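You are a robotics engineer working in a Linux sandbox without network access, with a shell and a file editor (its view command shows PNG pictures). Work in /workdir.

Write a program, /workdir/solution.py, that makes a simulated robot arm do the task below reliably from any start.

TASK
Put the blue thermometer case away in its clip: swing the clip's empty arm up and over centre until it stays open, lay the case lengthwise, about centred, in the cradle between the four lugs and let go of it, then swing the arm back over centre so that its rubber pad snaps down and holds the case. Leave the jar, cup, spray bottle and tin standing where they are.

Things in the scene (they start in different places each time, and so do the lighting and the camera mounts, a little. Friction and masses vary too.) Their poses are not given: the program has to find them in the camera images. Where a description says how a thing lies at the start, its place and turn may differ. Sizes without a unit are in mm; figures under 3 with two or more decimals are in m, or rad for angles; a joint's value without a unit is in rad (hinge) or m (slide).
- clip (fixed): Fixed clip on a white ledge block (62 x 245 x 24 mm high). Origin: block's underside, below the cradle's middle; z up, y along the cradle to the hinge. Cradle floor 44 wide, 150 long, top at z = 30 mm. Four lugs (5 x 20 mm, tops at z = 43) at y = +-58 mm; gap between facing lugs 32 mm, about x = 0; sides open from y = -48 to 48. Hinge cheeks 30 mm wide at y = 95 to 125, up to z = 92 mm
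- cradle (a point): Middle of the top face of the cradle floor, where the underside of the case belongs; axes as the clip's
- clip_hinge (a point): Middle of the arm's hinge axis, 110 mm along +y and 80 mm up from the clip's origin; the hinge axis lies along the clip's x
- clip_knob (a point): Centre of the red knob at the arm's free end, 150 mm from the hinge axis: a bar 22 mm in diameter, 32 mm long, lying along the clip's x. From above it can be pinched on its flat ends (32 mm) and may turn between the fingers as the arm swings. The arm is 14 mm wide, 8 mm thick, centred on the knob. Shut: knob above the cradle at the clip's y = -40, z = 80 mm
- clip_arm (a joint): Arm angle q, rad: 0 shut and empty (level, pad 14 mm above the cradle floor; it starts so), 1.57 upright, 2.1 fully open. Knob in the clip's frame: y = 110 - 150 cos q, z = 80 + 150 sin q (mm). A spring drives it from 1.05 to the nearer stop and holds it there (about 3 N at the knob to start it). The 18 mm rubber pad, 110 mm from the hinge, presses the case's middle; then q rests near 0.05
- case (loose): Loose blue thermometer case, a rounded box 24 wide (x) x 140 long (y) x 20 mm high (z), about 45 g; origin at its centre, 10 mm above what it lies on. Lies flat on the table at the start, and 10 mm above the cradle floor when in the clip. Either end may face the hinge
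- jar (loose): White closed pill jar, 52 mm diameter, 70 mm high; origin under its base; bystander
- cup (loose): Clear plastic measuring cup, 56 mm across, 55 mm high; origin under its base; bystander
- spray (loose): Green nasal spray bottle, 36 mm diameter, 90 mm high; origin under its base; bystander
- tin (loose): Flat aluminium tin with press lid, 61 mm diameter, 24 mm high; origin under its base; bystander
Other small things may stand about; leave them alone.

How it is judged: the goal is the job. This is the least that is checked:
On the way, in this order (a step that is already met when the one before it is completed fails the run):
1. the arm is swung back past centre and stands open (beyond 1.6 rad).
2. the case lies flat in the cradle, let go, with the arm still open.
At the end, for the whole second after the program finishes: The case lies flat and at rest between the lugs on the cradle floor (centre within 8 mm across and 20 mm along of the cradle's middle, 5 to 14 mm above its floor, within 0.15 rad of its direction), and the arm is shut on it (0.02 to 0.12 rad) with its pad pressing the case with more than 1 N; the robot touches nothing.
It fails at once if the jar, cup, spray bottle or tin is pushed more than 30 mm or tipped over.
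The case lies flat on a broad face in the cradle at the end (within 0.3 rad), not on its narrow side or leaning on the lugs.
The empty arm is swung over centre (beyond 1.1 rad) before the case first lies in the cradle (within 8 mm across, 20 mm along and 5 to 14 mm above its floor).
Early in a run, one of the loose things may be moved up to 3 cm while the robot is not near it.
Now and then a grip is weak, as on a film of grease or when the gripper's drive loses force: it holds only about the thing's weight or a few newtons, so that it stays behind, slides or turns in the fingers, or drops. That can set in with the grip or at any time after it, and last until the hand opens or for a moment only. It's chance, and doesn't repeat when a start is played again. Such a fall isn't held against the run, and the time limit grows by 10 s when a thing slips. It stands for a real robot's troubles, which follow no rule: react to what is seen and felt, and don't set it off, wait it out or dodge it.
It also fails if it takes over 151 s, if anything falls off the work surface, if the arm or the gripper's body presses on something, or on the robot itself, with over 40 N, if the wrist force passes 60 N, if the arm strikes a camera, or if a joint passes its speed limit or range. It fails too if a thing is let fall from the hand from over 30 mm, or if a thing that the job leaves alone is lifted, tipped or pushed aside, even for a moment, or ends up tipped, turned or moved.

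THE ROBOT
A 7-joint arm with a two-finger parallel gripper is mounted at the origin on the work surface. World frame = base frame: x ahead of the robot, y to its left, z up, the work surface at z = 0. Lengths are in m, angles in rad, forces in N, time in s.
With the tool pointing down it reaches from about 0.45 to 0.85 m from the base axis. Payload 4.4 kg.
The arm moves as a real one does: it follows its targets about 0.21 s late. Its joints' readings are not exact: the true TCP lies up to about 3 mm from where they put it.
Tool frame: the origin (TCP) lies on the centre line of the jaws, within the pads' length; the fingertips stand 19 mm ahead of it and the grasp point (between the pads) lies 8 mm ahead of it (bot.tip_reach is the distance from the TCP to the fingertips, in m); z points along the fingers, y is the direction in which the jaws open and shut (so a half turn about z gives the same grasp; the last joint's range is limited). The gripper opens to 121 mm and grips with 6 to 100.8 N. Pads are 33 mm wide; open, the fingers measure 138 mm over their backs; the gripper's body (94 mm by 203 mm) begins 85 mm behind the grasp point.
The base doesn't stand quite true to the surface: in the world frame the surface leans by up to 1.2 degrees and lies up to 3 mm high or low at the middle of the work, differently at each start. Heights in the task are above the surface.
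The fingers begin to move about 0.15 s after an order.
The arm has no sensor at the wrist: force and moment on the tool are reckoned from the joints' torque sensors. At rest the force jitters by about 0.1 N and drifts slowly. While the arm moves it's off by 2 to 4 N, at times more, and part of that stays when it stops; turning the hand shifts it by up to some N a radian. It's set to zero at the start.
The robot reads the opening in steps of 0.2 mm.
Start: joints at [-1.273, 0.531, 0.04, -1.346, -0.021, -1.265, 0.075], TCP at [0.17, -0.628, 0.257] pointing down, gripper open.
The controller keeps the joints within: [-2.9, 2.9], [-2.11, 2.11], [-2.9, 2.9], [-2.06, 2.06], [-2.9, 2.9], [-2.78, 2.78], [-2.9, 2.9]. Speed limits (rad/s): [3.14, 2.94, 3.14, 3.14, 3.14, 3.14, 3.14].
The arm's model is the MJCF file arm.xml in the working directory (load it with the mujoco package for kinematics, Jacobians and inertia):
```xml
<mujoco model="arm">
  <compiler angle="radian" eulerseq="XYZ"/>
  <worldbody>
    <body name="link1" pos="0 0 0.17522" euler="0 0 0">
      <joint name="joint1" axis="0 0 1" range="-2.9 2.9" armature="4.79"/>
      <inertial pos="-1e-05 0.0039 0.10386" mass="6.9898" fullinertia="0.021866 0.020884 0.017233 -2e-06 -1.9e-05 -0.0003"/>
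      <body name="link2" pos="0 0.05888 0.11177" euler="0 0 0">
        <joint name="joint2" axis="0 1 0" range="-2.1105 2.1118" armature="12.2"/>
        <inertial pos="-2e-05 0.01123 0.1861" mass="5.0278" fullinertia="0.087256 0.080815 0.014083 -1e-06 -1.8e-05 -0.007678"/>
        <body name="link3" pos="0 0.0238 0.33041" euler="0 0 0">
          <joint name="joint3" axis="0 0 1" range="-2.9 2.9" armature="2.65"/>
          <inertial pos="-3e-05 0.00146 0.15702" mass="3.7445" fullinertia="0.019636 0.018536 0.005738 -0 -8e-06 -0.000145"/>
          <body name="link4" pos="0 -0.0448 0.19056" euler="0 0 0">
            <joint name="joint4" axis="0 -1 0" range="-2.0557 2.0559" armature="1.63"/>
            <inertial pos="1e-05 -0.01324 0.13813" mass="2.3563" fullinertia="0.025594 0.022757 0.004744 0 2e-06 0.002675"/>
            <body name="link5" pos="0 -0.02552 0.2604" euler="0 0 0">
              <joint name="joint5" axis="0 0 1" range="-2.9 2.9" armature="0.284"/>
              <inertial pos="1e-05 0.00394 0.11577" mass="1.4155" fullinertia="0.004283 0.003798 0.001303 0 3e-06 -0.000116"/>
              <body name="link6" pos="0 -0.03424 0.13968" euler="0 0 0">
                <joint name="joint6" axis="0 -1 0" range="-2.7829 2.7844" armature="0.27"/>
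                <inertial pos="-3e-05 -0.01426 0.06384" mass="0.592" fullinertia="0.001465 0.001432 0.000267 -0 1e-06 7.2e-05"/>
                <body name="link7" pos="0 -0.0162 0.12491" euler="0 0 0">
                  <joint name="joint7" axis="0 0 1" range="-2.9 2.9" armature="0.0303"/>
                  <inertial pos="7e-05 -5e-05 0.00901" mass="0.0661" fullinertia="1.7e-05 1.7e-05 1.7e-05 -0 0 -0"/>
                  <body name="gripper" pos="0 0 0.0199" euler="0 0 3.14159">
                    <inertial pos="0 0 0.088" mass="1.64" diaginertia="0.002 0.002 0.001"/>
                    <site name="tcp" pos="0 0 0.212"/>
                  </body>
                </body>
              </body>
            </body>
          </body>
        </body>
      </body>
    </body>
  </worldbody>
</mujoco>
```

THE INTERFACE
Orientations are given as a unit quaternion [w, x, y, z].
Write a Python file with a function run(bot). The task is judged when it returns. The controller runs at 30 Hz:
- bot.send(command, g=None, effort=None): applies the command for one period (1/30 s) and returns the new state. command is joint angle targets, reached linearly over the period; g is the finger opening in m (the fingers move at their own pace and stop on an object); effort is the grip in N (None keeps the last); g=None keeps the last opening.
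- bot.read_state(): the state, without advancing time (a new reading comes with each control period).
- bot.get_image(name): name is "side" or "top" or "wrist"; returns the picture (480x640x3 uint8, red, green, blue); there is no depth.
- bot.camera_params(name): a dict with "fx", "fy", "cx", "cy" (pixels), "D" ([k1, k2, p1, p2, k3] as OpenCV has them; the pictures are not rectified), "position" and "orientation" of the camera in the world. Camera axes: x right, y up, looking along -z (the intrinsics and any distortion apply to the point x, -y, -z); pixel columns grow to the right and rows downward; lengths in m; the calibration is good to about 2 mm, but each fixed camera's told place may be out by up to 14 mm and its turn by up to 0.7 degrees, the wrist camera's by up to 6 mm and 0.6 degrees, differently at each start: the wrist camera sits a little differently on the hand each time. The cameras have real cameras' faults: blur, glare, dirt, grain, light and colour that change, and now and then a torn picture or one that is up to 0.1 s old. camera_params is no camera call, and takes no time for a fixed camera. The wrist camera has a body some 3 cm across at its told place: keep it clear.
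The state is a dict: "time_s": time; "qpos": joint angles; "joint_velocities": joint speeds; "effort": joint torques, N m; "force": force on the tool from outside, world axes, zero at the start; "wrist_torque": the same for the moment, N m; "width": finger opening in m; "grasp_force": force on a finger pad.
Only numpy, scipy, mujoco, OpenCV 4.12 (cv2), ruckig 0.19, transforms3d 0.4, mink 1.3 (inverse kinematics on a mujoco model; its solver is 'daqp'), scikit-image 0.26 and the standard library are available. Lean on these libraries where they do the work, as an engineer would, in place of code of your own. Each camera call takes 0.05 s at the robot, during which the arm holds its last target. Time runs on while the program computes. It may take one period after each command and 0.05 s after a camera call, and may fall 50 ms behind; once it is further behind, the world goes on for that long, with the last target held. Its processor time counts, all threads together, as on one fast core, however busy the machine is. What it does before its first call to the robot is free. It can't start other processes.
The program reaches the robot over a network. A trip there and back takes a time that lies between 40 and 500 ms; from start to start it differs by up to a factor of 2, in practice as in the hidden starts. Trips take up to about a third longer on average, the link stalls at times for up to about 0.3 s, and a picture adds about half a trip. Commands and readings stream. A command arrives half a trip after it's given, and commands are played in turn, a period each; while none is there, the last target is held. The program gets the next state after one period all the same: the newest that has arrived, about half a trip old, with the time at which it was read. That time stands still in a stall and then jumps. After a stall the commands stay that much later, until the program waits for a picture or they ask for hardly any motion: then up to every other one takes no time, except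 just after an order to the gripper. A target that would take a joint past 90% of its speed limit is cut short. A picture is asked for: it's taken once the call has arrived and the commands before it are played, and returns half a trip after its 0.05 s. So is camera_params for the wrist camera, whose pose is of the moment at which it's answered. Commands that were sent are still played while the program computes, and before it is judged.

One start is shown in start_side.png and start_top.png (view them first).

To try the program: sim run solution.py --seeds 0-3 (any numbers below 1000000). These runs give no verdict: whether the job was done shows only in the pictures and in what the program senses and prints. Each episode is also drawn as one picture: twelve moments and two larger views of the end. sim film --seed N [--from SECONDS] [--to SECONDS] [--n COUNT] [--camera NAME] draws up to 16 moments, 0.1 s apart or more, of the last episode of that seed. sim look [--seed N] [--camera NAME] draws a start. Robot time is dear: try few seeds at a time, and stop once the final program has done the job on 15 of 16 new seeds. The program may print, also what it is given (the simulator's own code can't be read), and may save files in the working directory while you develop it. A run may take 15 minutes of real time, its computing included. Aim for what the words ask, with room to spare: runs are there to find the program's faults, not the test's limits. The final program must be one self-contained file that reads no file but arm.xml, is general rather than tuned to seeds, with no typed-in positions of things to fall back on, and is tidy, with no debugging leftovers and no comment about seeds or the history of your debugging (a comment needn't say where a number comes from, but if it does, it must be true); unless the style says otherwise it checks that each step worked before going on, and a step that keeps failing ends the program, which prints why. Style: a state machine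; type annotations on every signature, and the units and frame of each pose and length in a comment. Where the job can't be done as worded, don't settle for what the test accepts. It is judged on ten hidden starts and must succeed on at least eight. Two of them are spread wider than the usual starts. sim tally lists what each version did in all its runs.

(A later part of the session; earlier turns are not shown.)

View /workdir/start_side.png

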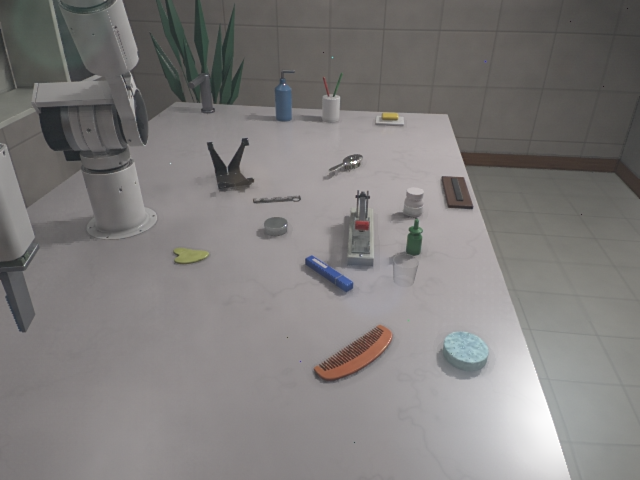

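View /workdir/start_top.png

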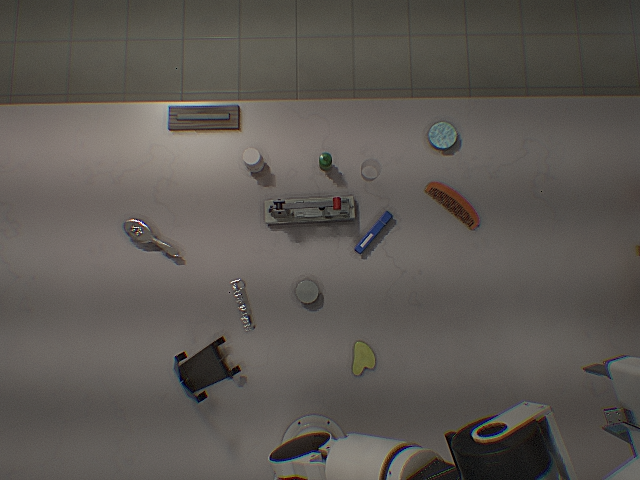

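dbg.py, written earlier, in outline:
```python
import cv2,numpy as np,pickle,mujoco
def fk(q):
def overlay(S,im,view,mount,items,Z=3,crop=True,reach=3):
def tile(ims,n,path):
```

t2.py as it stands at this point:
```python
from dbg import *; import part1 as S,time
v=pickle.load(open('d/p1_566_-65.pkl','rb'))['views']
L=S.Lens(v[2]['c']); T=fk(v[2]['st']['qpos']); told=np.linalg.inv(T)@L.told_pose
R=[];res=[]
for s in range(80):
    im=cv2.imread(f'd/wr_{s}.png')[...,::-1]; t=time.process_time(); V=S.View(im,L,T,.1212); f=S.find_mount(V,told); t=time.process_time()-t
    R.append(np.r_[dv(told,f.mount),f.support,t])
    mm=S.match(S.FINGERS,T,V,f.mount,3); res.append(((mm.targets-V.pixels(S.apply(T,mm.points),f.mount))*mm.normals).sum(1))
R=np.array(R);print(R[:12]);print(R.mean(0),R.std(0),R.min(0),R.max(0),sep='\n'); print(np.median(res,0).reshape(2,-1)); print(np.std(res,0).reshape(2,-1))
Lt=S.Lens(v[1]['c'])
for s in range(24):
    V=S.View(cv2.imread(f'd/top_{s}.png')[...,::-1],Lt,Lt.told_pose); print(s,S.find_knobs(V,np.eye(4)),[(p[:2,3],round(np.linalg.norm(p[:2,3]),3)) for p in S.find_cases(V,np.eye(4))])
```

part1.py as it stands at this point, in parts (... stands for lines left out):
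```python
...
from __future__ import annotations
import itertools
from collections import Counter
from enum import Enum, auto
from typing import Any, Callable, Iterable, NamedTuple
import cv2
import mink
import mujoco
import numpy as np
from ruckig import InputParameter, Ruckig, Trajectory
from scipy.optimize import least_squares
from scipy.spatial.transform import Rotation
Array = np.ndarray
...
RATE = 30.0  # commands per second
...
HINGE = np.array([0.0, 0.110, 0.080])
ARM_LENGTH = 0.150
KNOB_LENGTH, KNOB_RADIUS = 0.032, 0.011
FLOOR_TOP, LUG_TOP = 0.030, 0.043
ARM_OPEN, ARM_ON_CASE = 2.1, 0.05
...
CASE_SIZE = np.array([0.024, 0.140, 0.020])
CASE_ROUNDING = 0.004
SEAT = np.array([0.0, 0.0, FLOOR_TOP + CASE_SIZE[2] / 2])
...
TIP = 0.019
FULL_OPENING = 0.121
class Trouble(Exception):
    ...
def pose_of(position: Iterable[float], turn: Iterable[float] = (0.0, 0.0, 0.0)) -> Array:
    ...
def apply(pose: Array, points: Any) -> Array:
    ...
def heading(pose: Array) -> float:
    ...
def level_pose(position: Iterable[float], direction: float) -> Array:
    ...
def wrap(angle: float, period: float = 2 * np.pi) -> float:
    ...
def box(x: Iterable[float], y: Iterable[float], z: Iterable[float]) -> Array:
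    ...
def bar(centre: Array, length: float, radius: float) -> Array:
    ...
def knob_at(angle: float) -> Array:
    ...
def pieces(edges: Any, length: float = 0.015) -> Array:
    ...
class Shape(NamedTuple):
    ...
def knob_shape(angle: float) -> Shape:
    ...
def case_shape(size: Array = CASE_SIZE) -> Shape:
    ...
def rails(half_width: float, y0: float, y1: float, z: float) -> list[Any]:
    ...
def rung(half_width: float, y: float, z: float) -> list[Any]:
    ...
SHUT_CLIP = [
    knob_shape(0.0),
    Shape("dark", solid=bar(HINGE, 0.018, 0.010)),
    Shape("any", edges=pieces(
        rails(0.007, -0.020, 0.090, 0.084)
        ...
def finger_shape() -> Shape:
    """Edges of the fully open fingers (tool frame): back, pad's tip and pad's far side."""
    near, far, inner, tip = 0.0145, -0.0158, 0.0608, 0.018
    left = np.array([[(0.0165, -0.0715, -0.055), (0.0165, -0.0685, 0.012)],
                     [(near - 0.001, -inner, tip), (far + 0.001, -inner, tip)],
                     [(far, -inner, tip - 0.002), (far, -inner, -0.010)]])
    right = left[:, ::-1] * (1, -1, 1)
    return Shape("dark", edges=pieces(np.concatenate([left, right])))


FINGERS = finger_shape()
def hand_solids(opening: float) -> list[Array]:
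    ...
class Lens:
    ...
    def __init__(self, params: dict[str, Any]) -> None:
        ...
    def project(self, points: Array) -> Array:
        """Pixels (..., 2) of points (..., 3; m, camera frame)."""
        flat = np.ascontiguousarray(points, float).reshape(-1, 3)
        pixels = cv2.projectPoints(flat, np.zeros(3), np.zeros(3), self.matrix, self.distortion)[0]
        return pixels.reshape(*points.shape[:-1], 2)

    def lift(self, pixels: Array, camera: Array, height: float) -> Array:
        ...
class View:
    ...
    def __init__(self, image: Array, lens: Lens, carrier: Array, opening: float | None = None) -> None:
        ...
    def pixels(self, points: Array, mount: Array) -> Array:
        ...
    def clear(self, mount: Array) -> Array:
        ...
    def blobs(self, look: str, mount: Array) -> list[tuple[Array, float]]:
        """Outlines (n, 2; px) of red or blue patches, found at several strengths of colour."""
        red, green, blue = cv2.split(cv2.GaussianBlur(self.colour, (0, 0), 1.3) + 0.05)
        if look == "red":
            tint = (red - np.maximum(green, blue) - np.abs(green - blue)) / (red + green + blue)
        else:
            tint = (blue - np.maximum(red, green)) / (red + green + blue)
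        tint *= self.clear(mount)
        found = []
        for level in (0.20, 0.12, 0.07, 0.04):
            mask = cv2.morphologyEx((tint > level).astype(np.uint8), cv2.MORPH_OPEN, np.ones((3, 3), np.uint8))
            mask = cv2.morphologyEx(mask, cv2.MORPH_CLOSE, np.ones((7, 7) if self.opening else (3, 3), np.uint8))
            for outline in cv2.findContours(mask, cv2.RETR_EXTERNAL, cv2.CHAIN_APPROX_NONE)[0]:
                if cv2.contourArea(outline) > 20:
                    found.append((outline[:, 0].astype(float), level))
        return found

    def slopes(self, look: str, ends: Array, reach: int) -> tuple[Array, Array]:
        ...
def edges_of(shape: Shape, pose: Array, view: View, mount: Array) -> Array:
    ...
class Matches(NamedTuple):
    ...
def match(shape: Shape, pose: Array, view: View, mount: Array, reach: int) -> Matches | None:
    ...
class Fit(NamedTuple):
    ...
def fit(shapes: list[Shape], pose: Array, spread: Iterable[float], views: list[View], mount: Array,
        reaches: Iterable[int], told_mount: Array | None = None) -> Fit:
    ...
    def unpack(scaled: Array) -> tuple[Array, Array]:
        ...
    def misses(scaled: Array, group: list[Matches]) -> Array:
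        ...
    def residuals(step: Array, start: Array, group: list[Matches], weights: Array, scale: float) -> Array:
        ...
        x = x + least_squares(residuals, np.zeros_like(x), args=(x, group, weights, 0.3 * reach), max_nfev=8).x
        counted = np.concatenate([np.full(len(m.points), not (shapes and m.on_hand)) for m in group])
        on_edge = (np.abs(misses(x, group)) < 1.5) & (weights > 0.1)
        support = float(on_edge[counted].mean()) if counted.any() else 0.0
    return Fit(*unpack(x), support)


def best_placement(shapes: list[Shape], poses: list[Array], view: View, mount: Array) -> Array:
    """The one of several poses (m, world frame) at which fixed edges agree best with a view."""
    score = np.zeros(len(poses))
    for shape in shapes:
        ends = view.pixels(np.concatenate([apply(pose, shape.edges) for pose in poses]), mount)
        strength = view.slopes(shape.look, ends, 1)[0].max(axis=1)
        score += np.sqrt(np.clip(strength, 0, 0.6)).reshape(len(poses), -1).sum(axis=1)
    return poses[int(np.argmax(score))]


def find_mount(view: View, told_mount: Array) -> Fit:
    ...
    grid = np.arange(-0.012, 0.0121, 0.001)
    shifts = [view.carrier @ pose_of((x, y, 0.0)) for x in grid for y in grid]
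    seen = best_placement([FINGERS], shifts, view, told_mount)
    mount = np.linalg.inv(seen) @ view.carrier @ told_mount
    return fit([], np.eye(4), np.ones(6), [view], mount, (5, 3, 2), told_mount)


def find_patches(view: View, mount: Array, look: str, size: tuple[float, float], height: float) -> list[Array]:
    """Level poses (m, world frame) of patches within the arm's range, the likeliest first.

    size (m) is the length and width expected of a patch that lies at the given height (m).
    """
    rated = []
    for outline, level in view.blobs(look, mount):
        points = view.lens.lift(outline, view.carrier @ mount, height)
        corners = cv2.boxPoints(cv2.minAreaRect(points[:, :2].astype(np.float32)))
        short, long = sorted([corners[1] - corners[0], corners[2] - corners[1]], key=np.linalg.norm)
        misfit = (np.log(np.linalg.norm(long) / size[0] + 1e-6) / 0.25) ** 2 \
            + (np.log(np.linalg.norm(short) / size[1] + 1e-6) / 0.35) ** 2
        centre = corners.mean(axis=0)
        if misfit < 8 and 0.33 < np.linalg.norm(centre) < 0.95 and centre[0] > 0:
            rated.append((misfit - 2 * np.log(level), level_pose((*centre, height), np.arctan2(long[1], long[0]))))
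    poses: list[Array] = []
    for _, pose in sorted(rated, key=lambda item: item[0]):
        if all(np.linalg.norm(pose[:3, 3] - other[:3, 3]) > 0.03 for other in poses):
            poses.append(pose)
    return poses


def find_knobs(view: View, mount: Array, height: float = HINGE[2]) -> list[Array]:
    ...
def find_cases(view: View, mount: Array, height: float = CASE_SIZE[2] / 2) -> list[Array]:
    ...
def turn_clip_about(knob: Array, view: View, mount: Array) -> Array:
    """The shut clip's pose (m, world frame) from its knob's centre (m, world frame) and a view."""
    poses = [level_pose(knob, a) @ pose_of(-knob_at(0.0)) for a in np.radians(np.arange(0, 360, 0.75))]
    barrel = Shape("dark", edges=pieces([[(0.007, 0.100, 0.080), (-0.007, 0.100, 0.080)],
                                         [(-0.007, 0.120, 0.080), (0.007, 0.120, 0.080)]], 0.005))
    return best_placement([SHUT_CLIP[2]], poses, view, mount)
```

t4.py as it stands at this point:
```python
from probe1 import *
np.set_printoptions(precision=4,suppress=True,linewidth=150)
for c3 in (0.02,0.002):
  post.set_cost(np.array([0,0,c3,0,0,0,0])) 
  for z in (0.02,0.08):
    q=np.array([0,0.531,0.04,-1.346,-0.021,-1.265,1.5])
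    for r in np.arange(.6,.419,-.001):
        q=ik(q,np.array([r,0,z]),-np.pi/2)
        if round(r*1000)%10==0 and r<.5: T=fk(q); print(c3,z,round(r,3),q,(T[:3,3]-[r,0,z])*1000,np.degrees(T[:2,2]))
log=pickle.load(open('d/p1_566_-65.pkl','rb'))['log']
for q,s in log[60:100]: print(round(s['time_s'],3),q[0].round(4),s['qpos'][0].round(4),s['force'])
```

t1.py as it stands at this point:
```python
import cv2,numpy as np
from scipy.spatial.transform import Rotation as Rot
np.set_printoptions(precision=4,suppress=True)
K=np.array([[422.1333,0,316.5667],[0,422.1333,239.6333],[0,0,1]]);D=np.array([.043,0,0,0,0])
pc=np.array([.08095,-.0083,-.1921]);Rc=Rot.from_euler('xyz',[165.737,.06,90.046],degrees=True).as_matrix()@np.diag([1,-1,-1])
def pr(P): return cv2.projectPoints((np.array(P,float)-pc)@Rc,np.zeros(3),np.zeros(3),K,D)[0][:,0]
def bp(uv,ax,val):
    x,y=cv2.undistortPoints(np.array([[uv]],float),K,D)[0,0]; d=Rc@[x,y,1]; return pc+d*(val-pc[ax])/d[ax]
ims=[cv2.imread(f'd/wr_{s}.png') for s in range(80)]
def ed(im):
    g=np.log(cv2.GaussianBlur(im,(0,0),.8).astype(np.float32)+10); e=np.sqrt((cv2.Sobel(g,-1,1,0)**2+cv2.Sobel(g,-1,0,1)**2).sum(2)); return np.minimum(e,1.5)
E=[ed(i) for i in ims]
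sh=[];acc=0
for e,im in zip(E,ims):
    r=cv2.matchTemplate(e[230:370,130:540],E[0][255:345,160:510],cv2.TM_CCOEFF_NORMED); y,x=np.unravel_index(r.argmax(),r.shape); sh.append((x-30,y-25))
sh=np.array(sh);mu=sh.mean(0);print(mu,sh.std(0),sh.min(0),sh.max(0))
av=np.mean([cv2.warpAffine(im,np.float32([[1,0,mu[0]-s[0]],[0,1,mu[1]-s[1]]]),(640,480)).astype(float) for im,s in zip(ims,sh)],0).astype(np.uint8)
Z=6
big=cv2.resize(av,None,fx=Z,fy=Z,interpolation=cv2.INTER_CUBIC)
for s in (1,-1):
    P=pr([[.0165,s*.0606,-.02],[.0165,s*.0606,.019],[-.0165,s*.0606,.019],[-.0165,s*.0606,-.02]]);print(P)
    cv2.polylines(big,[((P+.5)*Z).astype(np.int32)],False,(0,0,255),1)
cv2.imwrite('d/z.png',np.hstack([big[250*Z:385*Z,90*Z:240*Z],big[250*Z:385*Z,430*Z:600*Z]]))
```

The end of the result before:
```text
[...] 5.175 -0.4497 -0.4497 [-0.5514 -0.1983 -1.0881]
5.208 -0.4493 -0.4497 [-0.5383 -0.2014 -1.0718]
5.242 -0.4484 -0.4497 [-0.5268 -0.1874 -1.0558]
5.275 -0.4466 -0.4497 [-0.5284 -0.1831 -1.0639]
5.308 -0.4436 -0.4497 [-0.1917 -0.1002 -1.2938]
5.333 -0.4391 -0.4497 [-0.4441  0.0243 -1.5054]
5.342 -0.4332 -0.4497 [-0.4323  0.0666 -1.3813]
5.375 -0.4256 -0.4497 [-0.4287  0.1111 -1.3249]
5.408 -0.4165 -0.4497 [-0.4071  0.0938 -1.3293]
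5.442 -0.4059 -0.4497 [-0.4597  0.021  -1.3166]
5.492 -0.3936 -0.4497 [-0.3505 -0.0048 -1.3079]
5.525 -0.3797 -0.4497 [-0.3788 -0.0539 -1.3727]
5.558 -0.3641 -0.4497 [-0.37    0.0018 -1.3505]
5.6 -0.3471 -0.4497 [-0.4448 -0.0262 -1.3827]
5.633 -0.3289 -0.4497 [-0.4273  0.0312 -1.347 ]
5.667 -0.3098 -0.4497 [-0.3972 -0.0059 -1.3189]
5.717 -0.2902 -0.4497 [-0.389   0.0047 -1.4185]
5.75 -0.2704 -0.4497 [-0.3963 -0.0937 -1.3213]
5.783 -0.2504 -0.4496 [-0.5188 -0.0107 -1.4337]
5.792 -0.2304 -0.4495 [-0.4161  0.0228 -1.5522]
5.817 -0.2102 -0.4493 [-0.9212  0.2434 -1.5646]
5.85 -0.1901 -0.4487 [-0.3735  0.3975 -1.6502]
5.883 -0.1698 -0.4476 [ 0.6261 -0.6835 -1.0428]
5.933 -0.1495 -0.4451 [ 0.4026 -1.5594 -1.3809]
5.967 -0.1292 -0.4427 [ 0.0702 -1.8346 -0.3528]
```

```bash
cd /workdir; for s in $(seq 24 95); do f=$(sim look --seed $s --camera top | awk '{print $2}'); mv $f d/top_$s.png; done; for s in $(seq 0 23); do f=$(sim look --seed $s --camera side | awk '{print $2}'); mv $f d/side_$s.png; done
python - <<'E'
s=open('part1.py').read()
s=s.replace("cv2.GaussianBlur(self.colour, (0, 0), 1.3) + 0.05","cv2.GaussianBlur(self.colour, (0, 0), 0.8) + 0.05")
s=s.replace("mask = cv2.morphologyEx((tint > level).astype(np.uint8), cv2.MORPH_OPEN, np.ones((3, 3), np.uint8))","mask = cv2.medianBlur((tint > level).astype(np.uint8), 3)")
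s=s.replace("""0.33 < np.linalg.norm(centre) < 0.95 and centre[0] > 0:""","""0.39 < np.linalg.norm(centre) < 0.88 and centre[0] > 0.15:""")
s=s.replace("""    near, far, inner, tip = 0.0145, -0.0158, 0.0608, 0.018
    left = np.array([[(0.0165, -0.0715, -0.055), (0.0165, -0.0685, 0.012)],
                     [(near - 0.001, -inner, tip), (far + 0.001, -inner, tip)],
                     [(far, -inner, tip - 0.002), (far, -inner, -0.010)]])""","""    left = np.array([[(0.0165, -0.0718, -0.055), (0.0165, -0.0677, 0.012)],
                     [(0.0135, -0.0609, 0.018), (-0.0148, -0.0609, 0.018)],
                     [(-0.0164, -0.0609, 0.016), (-0.0164, -0.0609, -0.010)]])""")
open('part1.py','w').write(s)
E
cat > t5.py <<'E'
from dbg import *; import part1 as S,time
v=pickle.load(open('d/p1_566_-65.pkl','rb'))['views']
for cam,n,i in (('top',96,1),('side',24,0)):
  Lt=S.Lens(v[i]['c']); K=[];C=[]
  for s in range(n):
    im=cv2.imread(f'd/{cam}_{s}.png'); V=S.View(im[...,::-1],Lt,Lt.told_pose); k=S.find_knobs(V,np.eye(4)); c=[p[:3,3] for p in S.find_cases(V,np.eye(4))]
    for l,o in ((k,K),(c,C)):
        o.append(cv2.getRectSubPix(im,(76,76),tuple(V.pixels(l[0],np.eye(4)))) if l else np.zeros((76,76,3),np.uint8))
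    if cam=='top' and k and c: print(s,k[0][:2],c[0][:2],len(k),len(c),end=' | ' if s%3<2 else '\n')
  tile(K+C,24,f'd/{cam}_c.png')
tile([cv2.imread('d/top_c.png'),cv2.imread('d/side_c.png'),np.hstack([cv2.imread(f'd/wr_{s}.png')[200:400,20:620] for s in (62,46,54)])],1,'d/z.png')
E
python t5.py
cat > t6.py <<'E'
from dbg import *; import part1 as S,time
ims=[]
for f in ['566_-65','615_20']:
    v=pickle.load(open(f'd/p1_{f}.pkl','rb'))['views']
    L=S.Lens(v[2]['c']); told=np.linalg.inv(fk(v[2]['st']['qpos']))@L.told_pose
    Vs=[S.View(x['im'],L,fk(x['st']['qpos']),.1212) for x in v[2:]]
    mount=S.find_mount(Vs[0],told).mount; print('mount',dv(told,mount))
    for V in Vs[1:]:
        k=S.find_knobs(V,mount); t=time.process_time(); P=S.turn_clip_about(k[0],V,mount); print(k,np.degrees(S.heading(P)),time.process_time()-t)
    t=time.process_time();F=S.fit(S.SHUT_CLIP[:2],P,[.01,.01,.006,.012,.012,.03],Vs[1:],mount,(8,4),told)
    F=S.fit(S.SHUT_CLIP,F.pose,[.01,.01,.006,.012,.012,.03],Vs[1:],F.mount,(4,3,2),told); print(dv(np.eye(4),F.pose),dv(told,F.mount),F.support,time.process_time()-t)
    for i in (2,4): ims.append(overlay(S,v[2+i]['im'],Vs[i],F.mount,[(s,F.pose) for s in S.SHUT_CLIP]))
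    c=S.find_cases(Vs[0],F.mount)[0]; G=S.fit([S.case_shape()],c,[.01,.01,.01,.01,.01,.05],Vs[:1],F.mount,(6,3,2)); print(dv(np.eye(4),G.pose),G.support)
    ims.append(overlay(S,v[2]['im'],Vs[0],F.mount,[(S.case_shape(),G.pose)]))
tile([ims[1],ims[4],ims[5]],3,'d/z2.png'); tile([ims[0],ims[3],ims[2]],1,'d/z3.png')
E
python t6.py
```

View /workdir/d/z.png

View /workdir/d/z2.png

View /workdir/d/z3.png

```text
0 [ 0.5672 -0.0656] [ 0.5299 -0.2969] 1 2 | 1 [0.638 0.099] [ 0.4817 -0.3301] 1 2 | 2 [ 0.6212 -0.0056] [ 0.4653 -0.1625] 1 2
3 [ 0.648  -0.0942] [ 0.4469 -0.3478] 2 3 | 4 [0.5091 0.1179] [ 0.5466 -0.1399] 1 2 | 5 [ 0.5717 -0.0236] [ 0.5102 -0.3627] 1 3
6 [0.5354 0.0055] [ 0.5201 -0.2477] 1 2 | 7 [0.4878 0.0763] [ 0.4748 -0.2947] 1 2 | 8 [0.4583 0.0208] [ 0.4946 -0.345 ] 1 1
9 [ 0.6574 -0.1032] [ 0.4991 -0.1936] 1 2 | 10 [ 0.5283 -0.0803] [ 0.4658 -0.3954] 1 1 | 11 [ 0.6248 -0.0286] [ 0.4797 -0.2783] 1 1
12 [0.4521 0.1097] [ 0.5434 -0.2138] 1 2 | 13 [ 0.6099 -0.0727] [ 0.4825 -0.164 ] 1 3 | 14 [0.6478 0.0753] [ 0.6225 -0.1994] 1 2
15 [0.489  0.0039] [ 0.4591 -0.2395] 1 1 | 16 [0.4634 0.0906] [ 0.5758 -0.2733] 1 1 | 17 [0.525  0.0057] [ 0.4356 -0.1335] 1 4
18 [ 0.6395 -0.0075] [ 0.5674 -0.1453] 1 2 | 19 [0.5328 0.1038] [ 0.3822 -0.2939] 1 1 | 20 [0.5624 0.0482] [ 0.4072 -0.3028] 1 1
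21 [ 0.623  -0.0266] [ 0.6002 -0.1903] 1 3 | 22 [0.6543 0.0198] [ 0.507  -0.3039] 1 2 | 23 [ 0.6475 -0.0015] [ 0.612 -0.133] 3 1
24 [0.4981 0.0509] [ 0.5394 -0.2777] 1 2 | 25 [ 0.561  -0.0782] [ 0.5179 -0.2311] 1 1 | 26 [ 0.5916 -0.0015] [ 0.544  -0.2878] 1 1
27 [ 0.6718 -0.1007] [ 0.5521 -0.1384] 1 2 | 28 [ 0.5343 -0.0353] [ 0.5426 -0.1473] 1 2 | 29 [ 0.4282 -0.0257] [ 0.4238 -0.2887] 2 2
30 [ 0.4975 -0.0672] [ 0.4893 -0.2659] 1 1 | 31 [ 0.564  -0.0287] [ 0.5709 -0.3519] 3 2 | 32 [0.6291 0.0298] [ 0.5113 -0.209 ] 4 2
33 [0.5142 0.0098] [ 0.6205 -0.2021] 1 1 | 34 [ 0.4933 -0.0317] [ 0.5321 -0.27  ] 1 1 | 35 [ 0.5122 -0.1   ] [ 0.5022 -0.3911] 1 1
36 [0.6263 0.1125] [ 0.5329 -0.1562] 1 3 | 37 [ 0.4692 -0.0357] [ 0.4603 -0.1827] 3 2 | 38 [ 0.459  -0.0003] [ 0.5062 -0.3591] 2 1
39 [ 0.6165 -0.1114] [ 0.5484 -0.2678] 1 1 | 40 [ 0.5104 -0.042 ] [ 0.5501 -0.2693] 1 3 | 41 [0.5064 0.058 ] [ 0.4807 -0.1814] 1 2
42 [ 0.5641 -0.0633] [ 0.5476 -0.2287] 1 1 | 43 [ 0.5741 -0.0287] [ 0.4782 -0.2581] 1 2 | 44 [ 0.5754 -0.024 ] [ 0.4139 -0.2973] 1 3
45 [0.5508 0.0525] [ 0.5773 -0.2196] 1 3 | 46 [ 0.7064 -0.0265] [ 0.6051 -0.1722] 1 1 | 47 [0.6    0.0274] [ 0.5883 -0.3104] 1 2
48 [0.6514 0.0976] [ 0.4348 -0.2362] 1 3 | 49 [0.4662 0.0631] [ 0.4281 -0.2907] 1 3 | 50 [0.6469 0.0642] [ 0.5464 -0.3424] 1 1
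51 [0.6357 0.0558] [ 0.5876 -0.3331] 1 1 | 52 [ 0.5317 -0.0162] [ 0.6173 -0.2488] 1 2 | 53 [0.6074 0.0618] [ 0.5776 -0.1758] 1 1
54 [ 0.4494 -0.1267] [ 0.339  -0.2977] 1 2 | 55 [0.5424 0.0649] [ 0.5015 -0.2653] 1 1 | 56 [ 0.5022 -0.0524] [ 0.5171 -0.2828] 1 2
57 [ 0.5628 -0.0738] [ 0.3846 -0.2105] 1 1 | 58 [0.6576 0.1469] [ 0.4892 -0.3248] 1 2 | 59 [ 0.6837 -0.0475] [ 0.5923 -0.3921] 1 2
60 [ 0.4915 -0.1415] [ 0.4713 -0.373 ] 1 1 | 61 [0.5029 0.0448] [ 0.6258 -0.2714] 1 2 | 62 [ 0.6544 -0.0282] [ 0.4406 -0.1116] 1 2
63 [0.5974 0.0951] [ 0.573  -0.2808] 1 2 | 64 [0.5236 0.0035] [ 0.5587 -0.1756] 1 2 | 65 [0.6109 0.0178] [ 0.5153 -0.172 ] 2 1
66 [0.6675 0.0537] [ 0.5621 -0.1111] 1 1 | 67 [ 0.5873 -0.0042] [ 0.4807 -0.1706] 1 3 | 68 [0.6396 0.0866] [ 0.6243 -0.2366] 1 1
69 [ 0.5712 -0.0038] [ 0.5308 -0.1738] 2 1 | 70 [0.4813 0.1378] [ 0.4556 -0.2617] 1 1 | 71 [0.4637 0.0833] [ 0.512  -0.2674] 2 3
72 [ 0.482  -0.1843] [ 0.5084 -0.2997] 1 2 | 73 [0.6822 0.0434] [ 0.4309 -0.3308] 1 1 | 74 [0.621  0.1138] [ 0.6385 -0.1469] 1 2
75 [0.5897 0.0159] [ 0.6247 -0.3163] 1 2 | 76 [0.4991 0.1019] [ 0.4673 -0.1374] 1 2 | 77 [0.4903 0.0789] [ 0.3644 -0.3732] 1 3
78 [0.563  0.1125] [ 0.4823 -0.1714] 2 2 | 79 [ 0.5127 -0.0104] [ 0.5553 -0.1922] 1 1 | 80 [ 0.6189 -0.0684] [ 0.6003 -0.2514] 1 1
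81 [0.469  0.0213] [ 0.4142 -0.1602] 1 2 | 82 [0.581  0.0544] [ 0.4404 -0.1411] 2 2 | 83 [0.6116 0.0693] [ 0.5582 -0.1962] 1 2
84 [0.6671 0.1038] [ 0.4787 -0.1383] 1 1 | 85 [ 0.4846 -0.0635] [ 0.6946 -0.2506] 1 2 | 86 [ 0.4986 -0.0749] [ 0.4636 -0.2935] 2 1
87 [0.6275 0.132 ] [ 0.5611 -0.2324] 1 1 | 88 [ 0.5613 -0.0273] [ 0.524  -0.1783] 1 1 | 89 [ 0.4858 -0.0635] [ 0.3969 -0.2535] 1 2
90 [ 0.5743 -0.0056] [ 0.6595 -0.1818] 1 3 | 91 [0.6382 0.0115] [ 0.4542 -0.2263] 2 2 | 92 [0.5636 0.0715] [ 0.534  -0.1893] 2 2
93 [ 0.681  -0.0449] [ 0.6119 -0.2597] 1 3 | 94 [0.5866 0.0005] [ 0.5613 -0.2016] 4 1 | 95 [0.5911 0.0267] [ 0.4378 -0.2838] 1 1
mount [-1.7823 -3.0536  0.4606  0.1139  0.0696  0.2285]
Traceback (most recent call last):
  File "/workdir/t6.py", line 9, in <module>
    k=S.find_knobs(V,mount); t=time.process_time(); P=S.turn_clip_about(k[0],V,mount); print(k,np.degrees(S.heading(P)),time.process_time()-t)
                                                      ~~~~~~~~~~~~~~~~~^^^^^^^^^^^^^^
  File "/workdir/part1.py", line 422, in turn_clip_about
    return best_placement([SHUT_CLIP[2]], poses, view, mount)
  File "/workdir/part1.py", line 371, in best_placement
    strength = view.slopes(shape.look, ends, 1)[0].max(axis=1)
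               ~~~~~~~~~~~^^^^^^^^^^^^^^^^^^^^^
  File "/workdir/part1.py", line 261, in slopes
    values = cv2.remap(self.layers[look], spots.reshape(len(ends), -1, 2), None, cv2.INTER_LINEAR,
cv2.error: OpenCV(4.12.0) /io/opencv/modules/imgproc/src/imgwarp.cpp:1713: error: (-215:Assertion failed) dst.cols < SHRT_MAX && dst.rows < SHRT_MAX && src.cols < SHRT_MAX && src.rows < SHRT_MAX in function 'remap'
```

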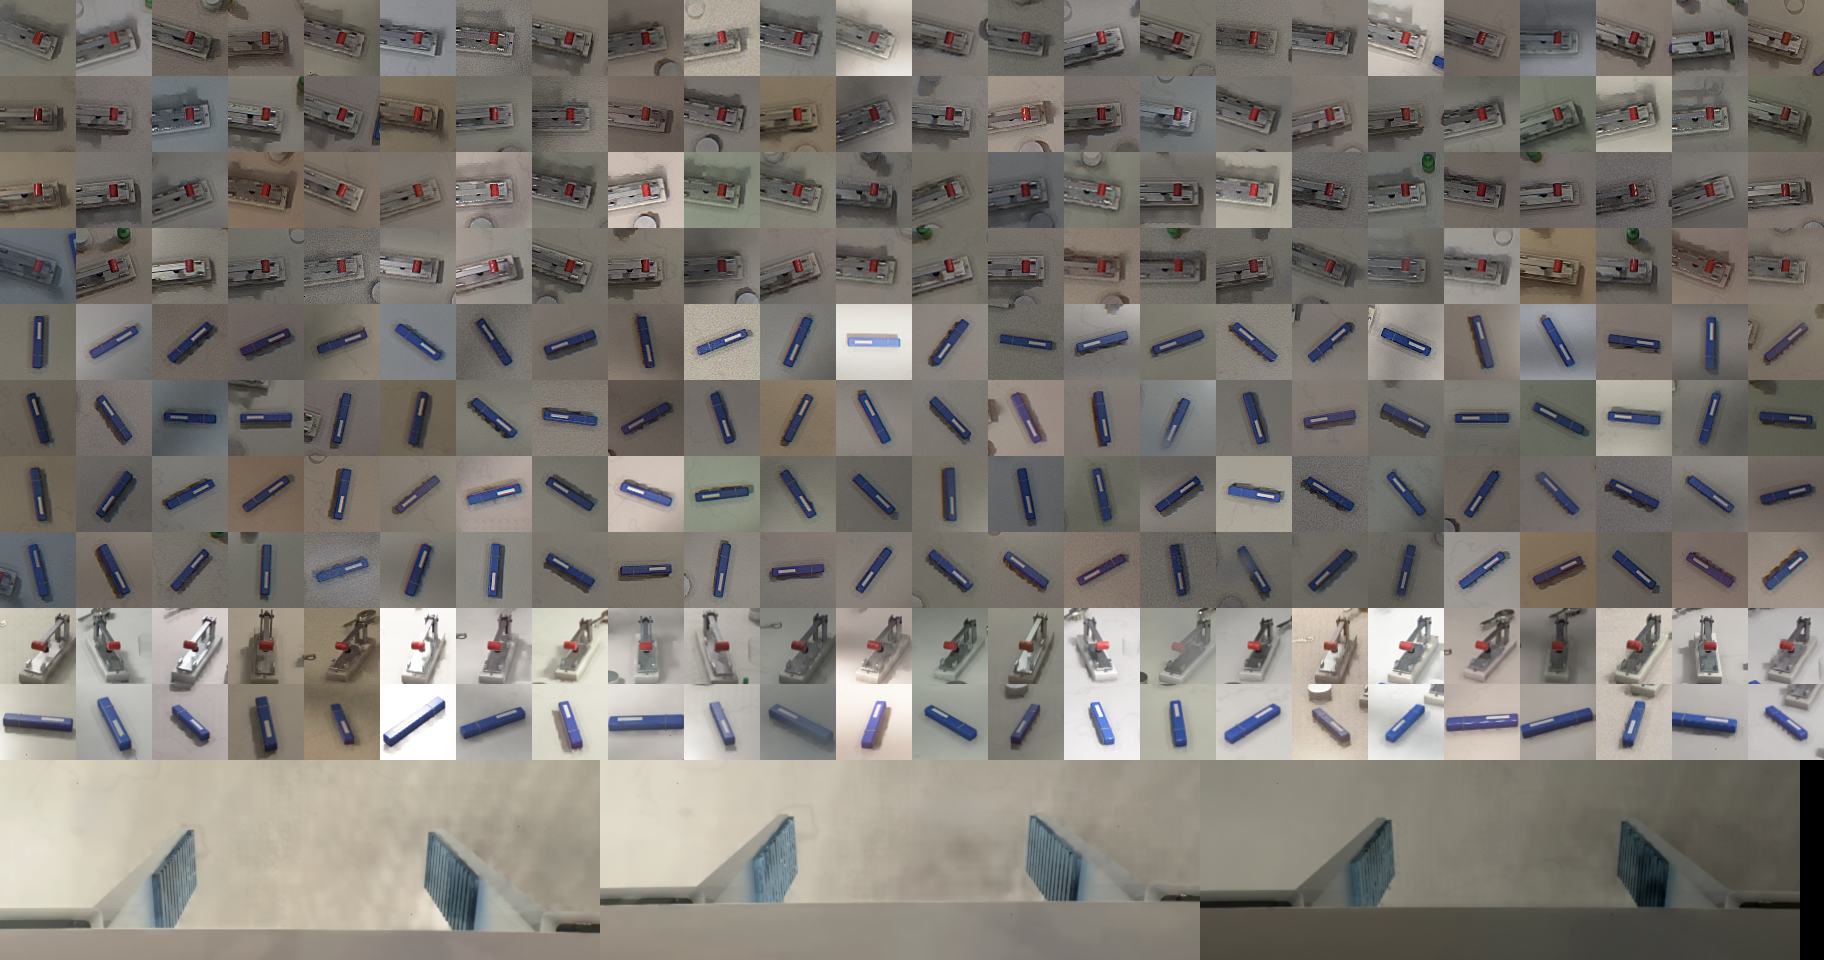

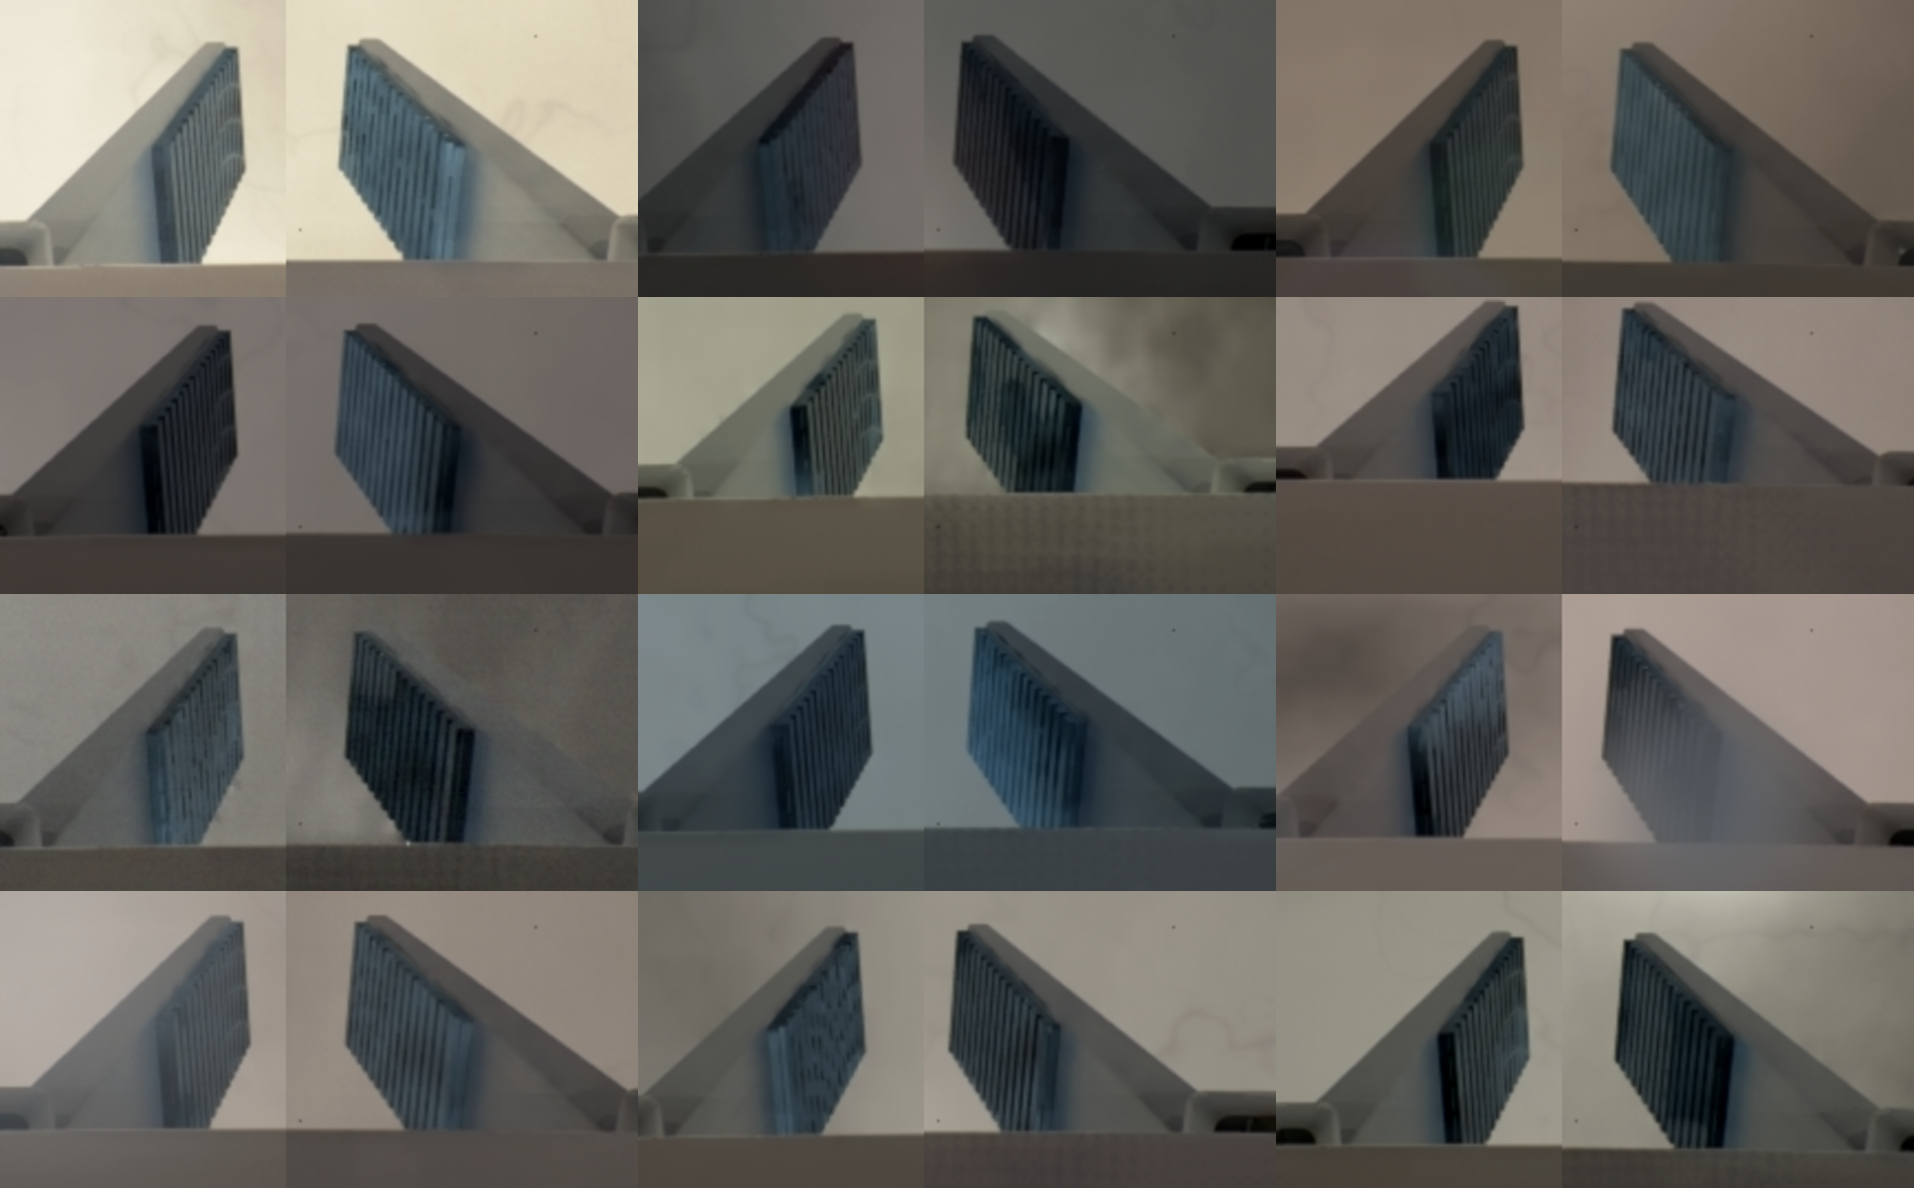

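```text
The path /workdir/d/z3.png does not exist. Please provide a valid path.
```

```bash
cd /workdir; python - <<'E'
s=open('part1.py').read()
a=s.index('    poses = [level_pose(knob, a)')
s=s[:a]+'''    poses = [level_pose(knob, a) @ pose_of(-knob_at(0.0)) for a in np.radians(np.arange(360))]
    return best_placement(SHUT_CLIP[2], poses, view, mount)
'''
a=s.index('def best_placement'); b=s.index('def find_patches')
s=s[:a]+'''def best_placement(shape: Shape, poses: list[Array], view: View, mount: Array) -> Array:
    """The one of several poses (m, world frame) at which a shape's fixed edges agree best with a view."""
    ends = view.pixels(np.concatenate([apply(pose, shape.edges) for pose in poses]), mount)
    strength = view.slopes(shape.look, ends, 1)[0].max(axis=1)
    return poses[int(np.argmax(np.sqrt(np.clip(strength, 0, 0.6)).reshape(len(poses), -1).sum(axis=1)))]


def find_mount(view: View, told_mount: Array) -> Fit:
    """The wrist camera's pose (m, tool frame) from where it sees the fully open fingers."""
    grid = np.arange(-0.0105, 0.011, 0.0015)
    shifts = [view.carrier @ pose_of(shift) for shift in box(grid, grid, np.linspace(-0.006, 0.006, 5))]
    seen = best_placement(FINGERS, shifts, view, told_mount)
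    mount = np.linalg.inv(seen) @ view.carrier @ told_mount
    return fit([], np.eye(4), np.ones(6), [view], mount, (4, 3, 2), told_mount)


'''+s[b:]
s=s.replace('''        flat = np.ascontiguousarray(points, float).reshape(-1, 3)
        pixels = cv2.projectPoints(flat, np.zeros(3), np.zeros(3), self.matrix, self.distortion)[0]
''','''        flat = np.ascontiguousarray(points, float).reshape(-1, 3)
        pixels = cv2.projectPoints(flat, np.zeros(3), np.zeros(3), self.matrix, self.distortion)[0]
''')
s=s.replace('''    return Shape("dark", edges=pieces(np.concatenate([left, right])))''','''    backs, pads = np.stack([left[0], right[0]]), np.concatenate([left[1:], right[1:]])
    return Shape("dark", edges=np.concatenate([pieces(backs, 0.025), pieces(pads, 0.010)]))''')
open('part1.py','w').write(s)
E
python t2.py | head -18 | tail -6; python t6.py
```

View /workdir/d/z2.png

View /workdir/d/z3.png

```text
[ 0.4899 -0.0022  0.0497 -0.0276 -0.0445 -0.0945  0.9882  0.0618]
[1.934  2.4654 2.6102 0.1457 0.1525 0.1891 0.0409 0.0022]
[-3.6081 -4.087  -5.4903 -0.3955 -0.4771 -0.471   0.7778  0.0573]
[4.5907 4.7819 5.1246 0.282  0.2738 0.3084 1.     0.0682]
[[ 0.0411  0.043   0.0523 -0.0971 -0.0869 -0.0914  0.0181  0.0155  0.0118]
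 [ 0.0241  0.0201  0.0006 -0.0066  0.006  -0.0161 -0.1004 -0.0732 -0.0456]]
mount [-1.6557 -3.0666  0.4767  0.1121  0.0445  0.263 ]
[array([ 0.5635, -0.0605,  0.08  ])] 71.0 0.06012220300000015
[array([ 0.5608, -0.0635,  0.08  ])] 70.0 0.05536694199999981
Traceback (most recent call last):
  File "/workdir/t6.py", line 9, in <module>
    k=S.find_knobs(V,mount); t=time.process_time(); P=S.turn_clip_about(k[0],V,mount); print(k,np.degrees(S.heading(P)),time.process_time()-t)
                                                                        ~^^^
IndexError: list index out of range
```

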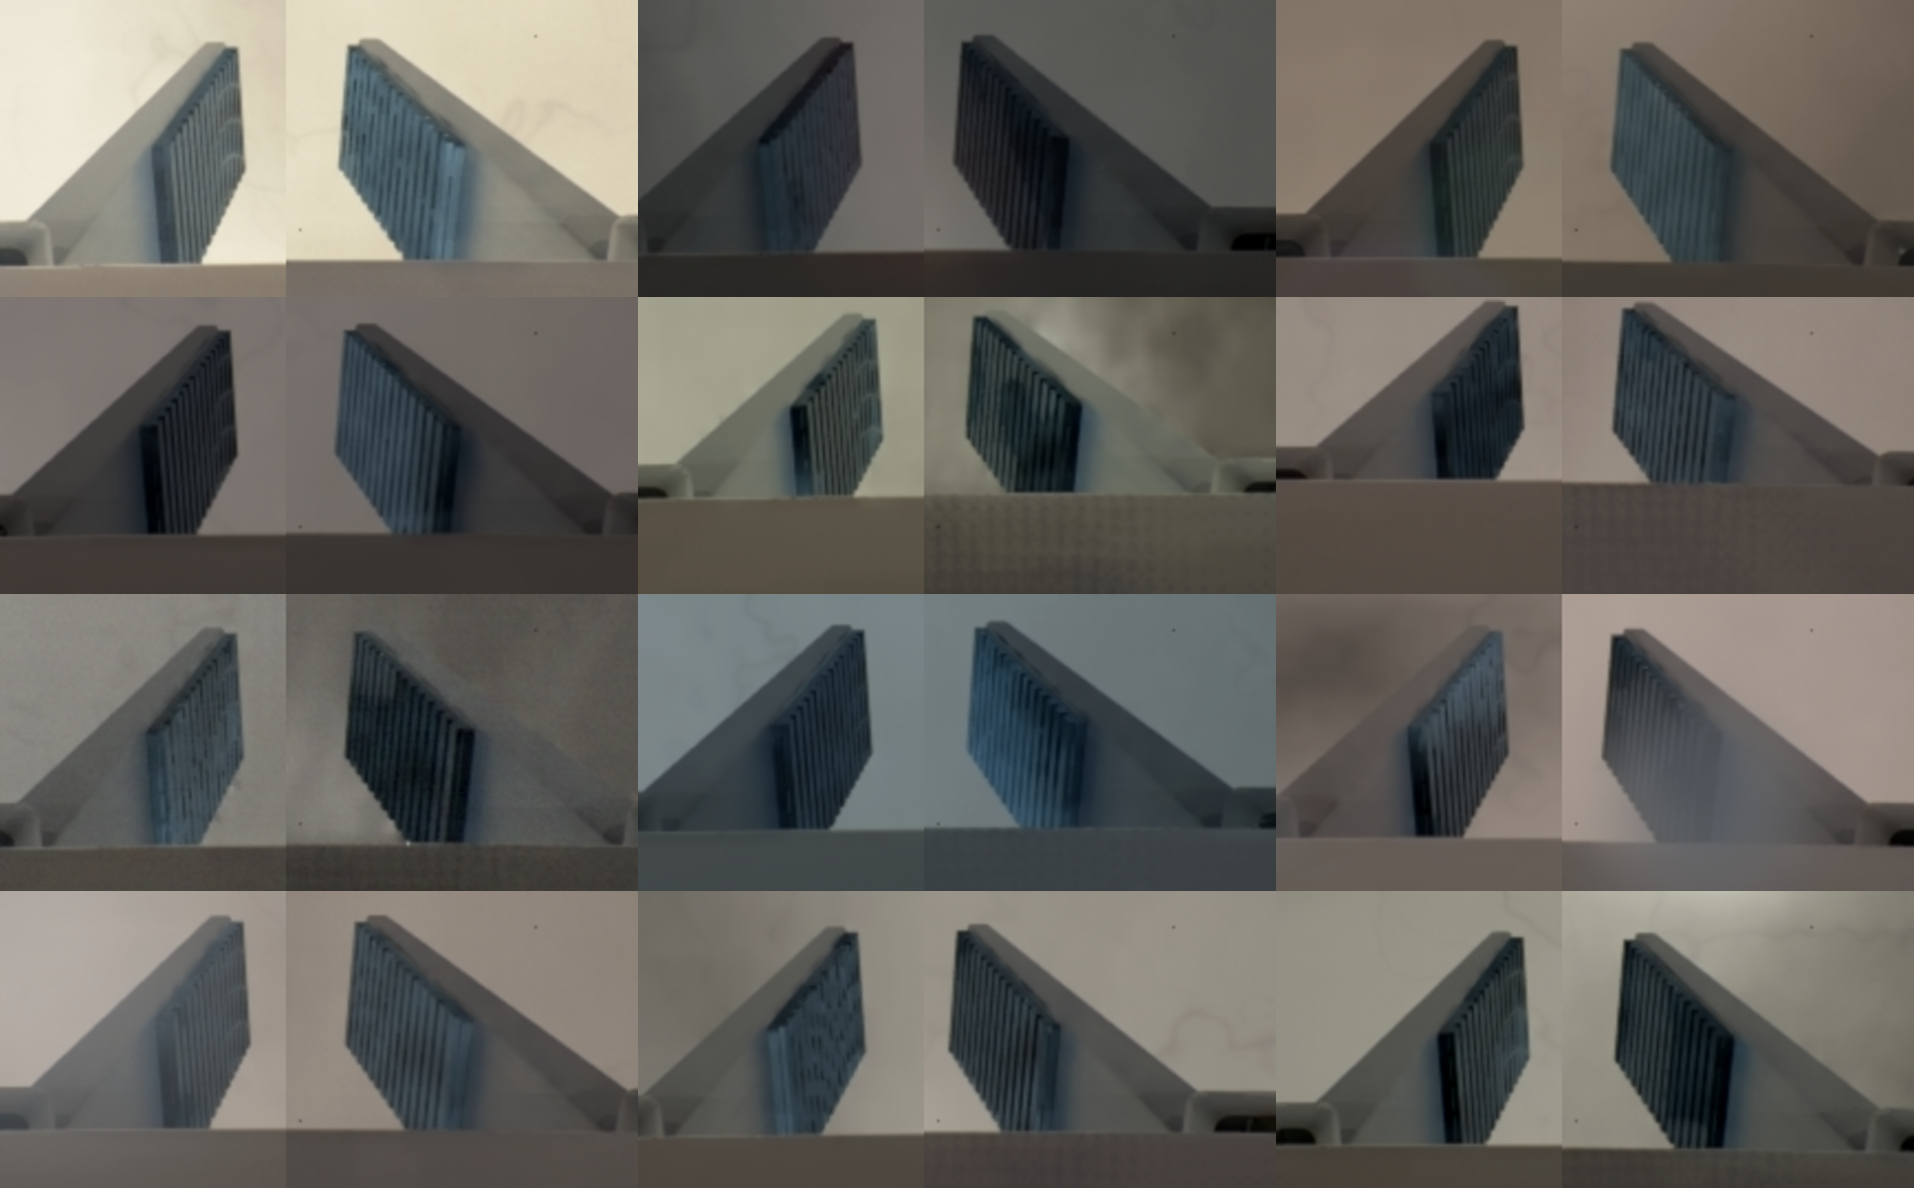

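```text
The path /workdir/d/z3.png does not exist. Please provide a valid path.
```

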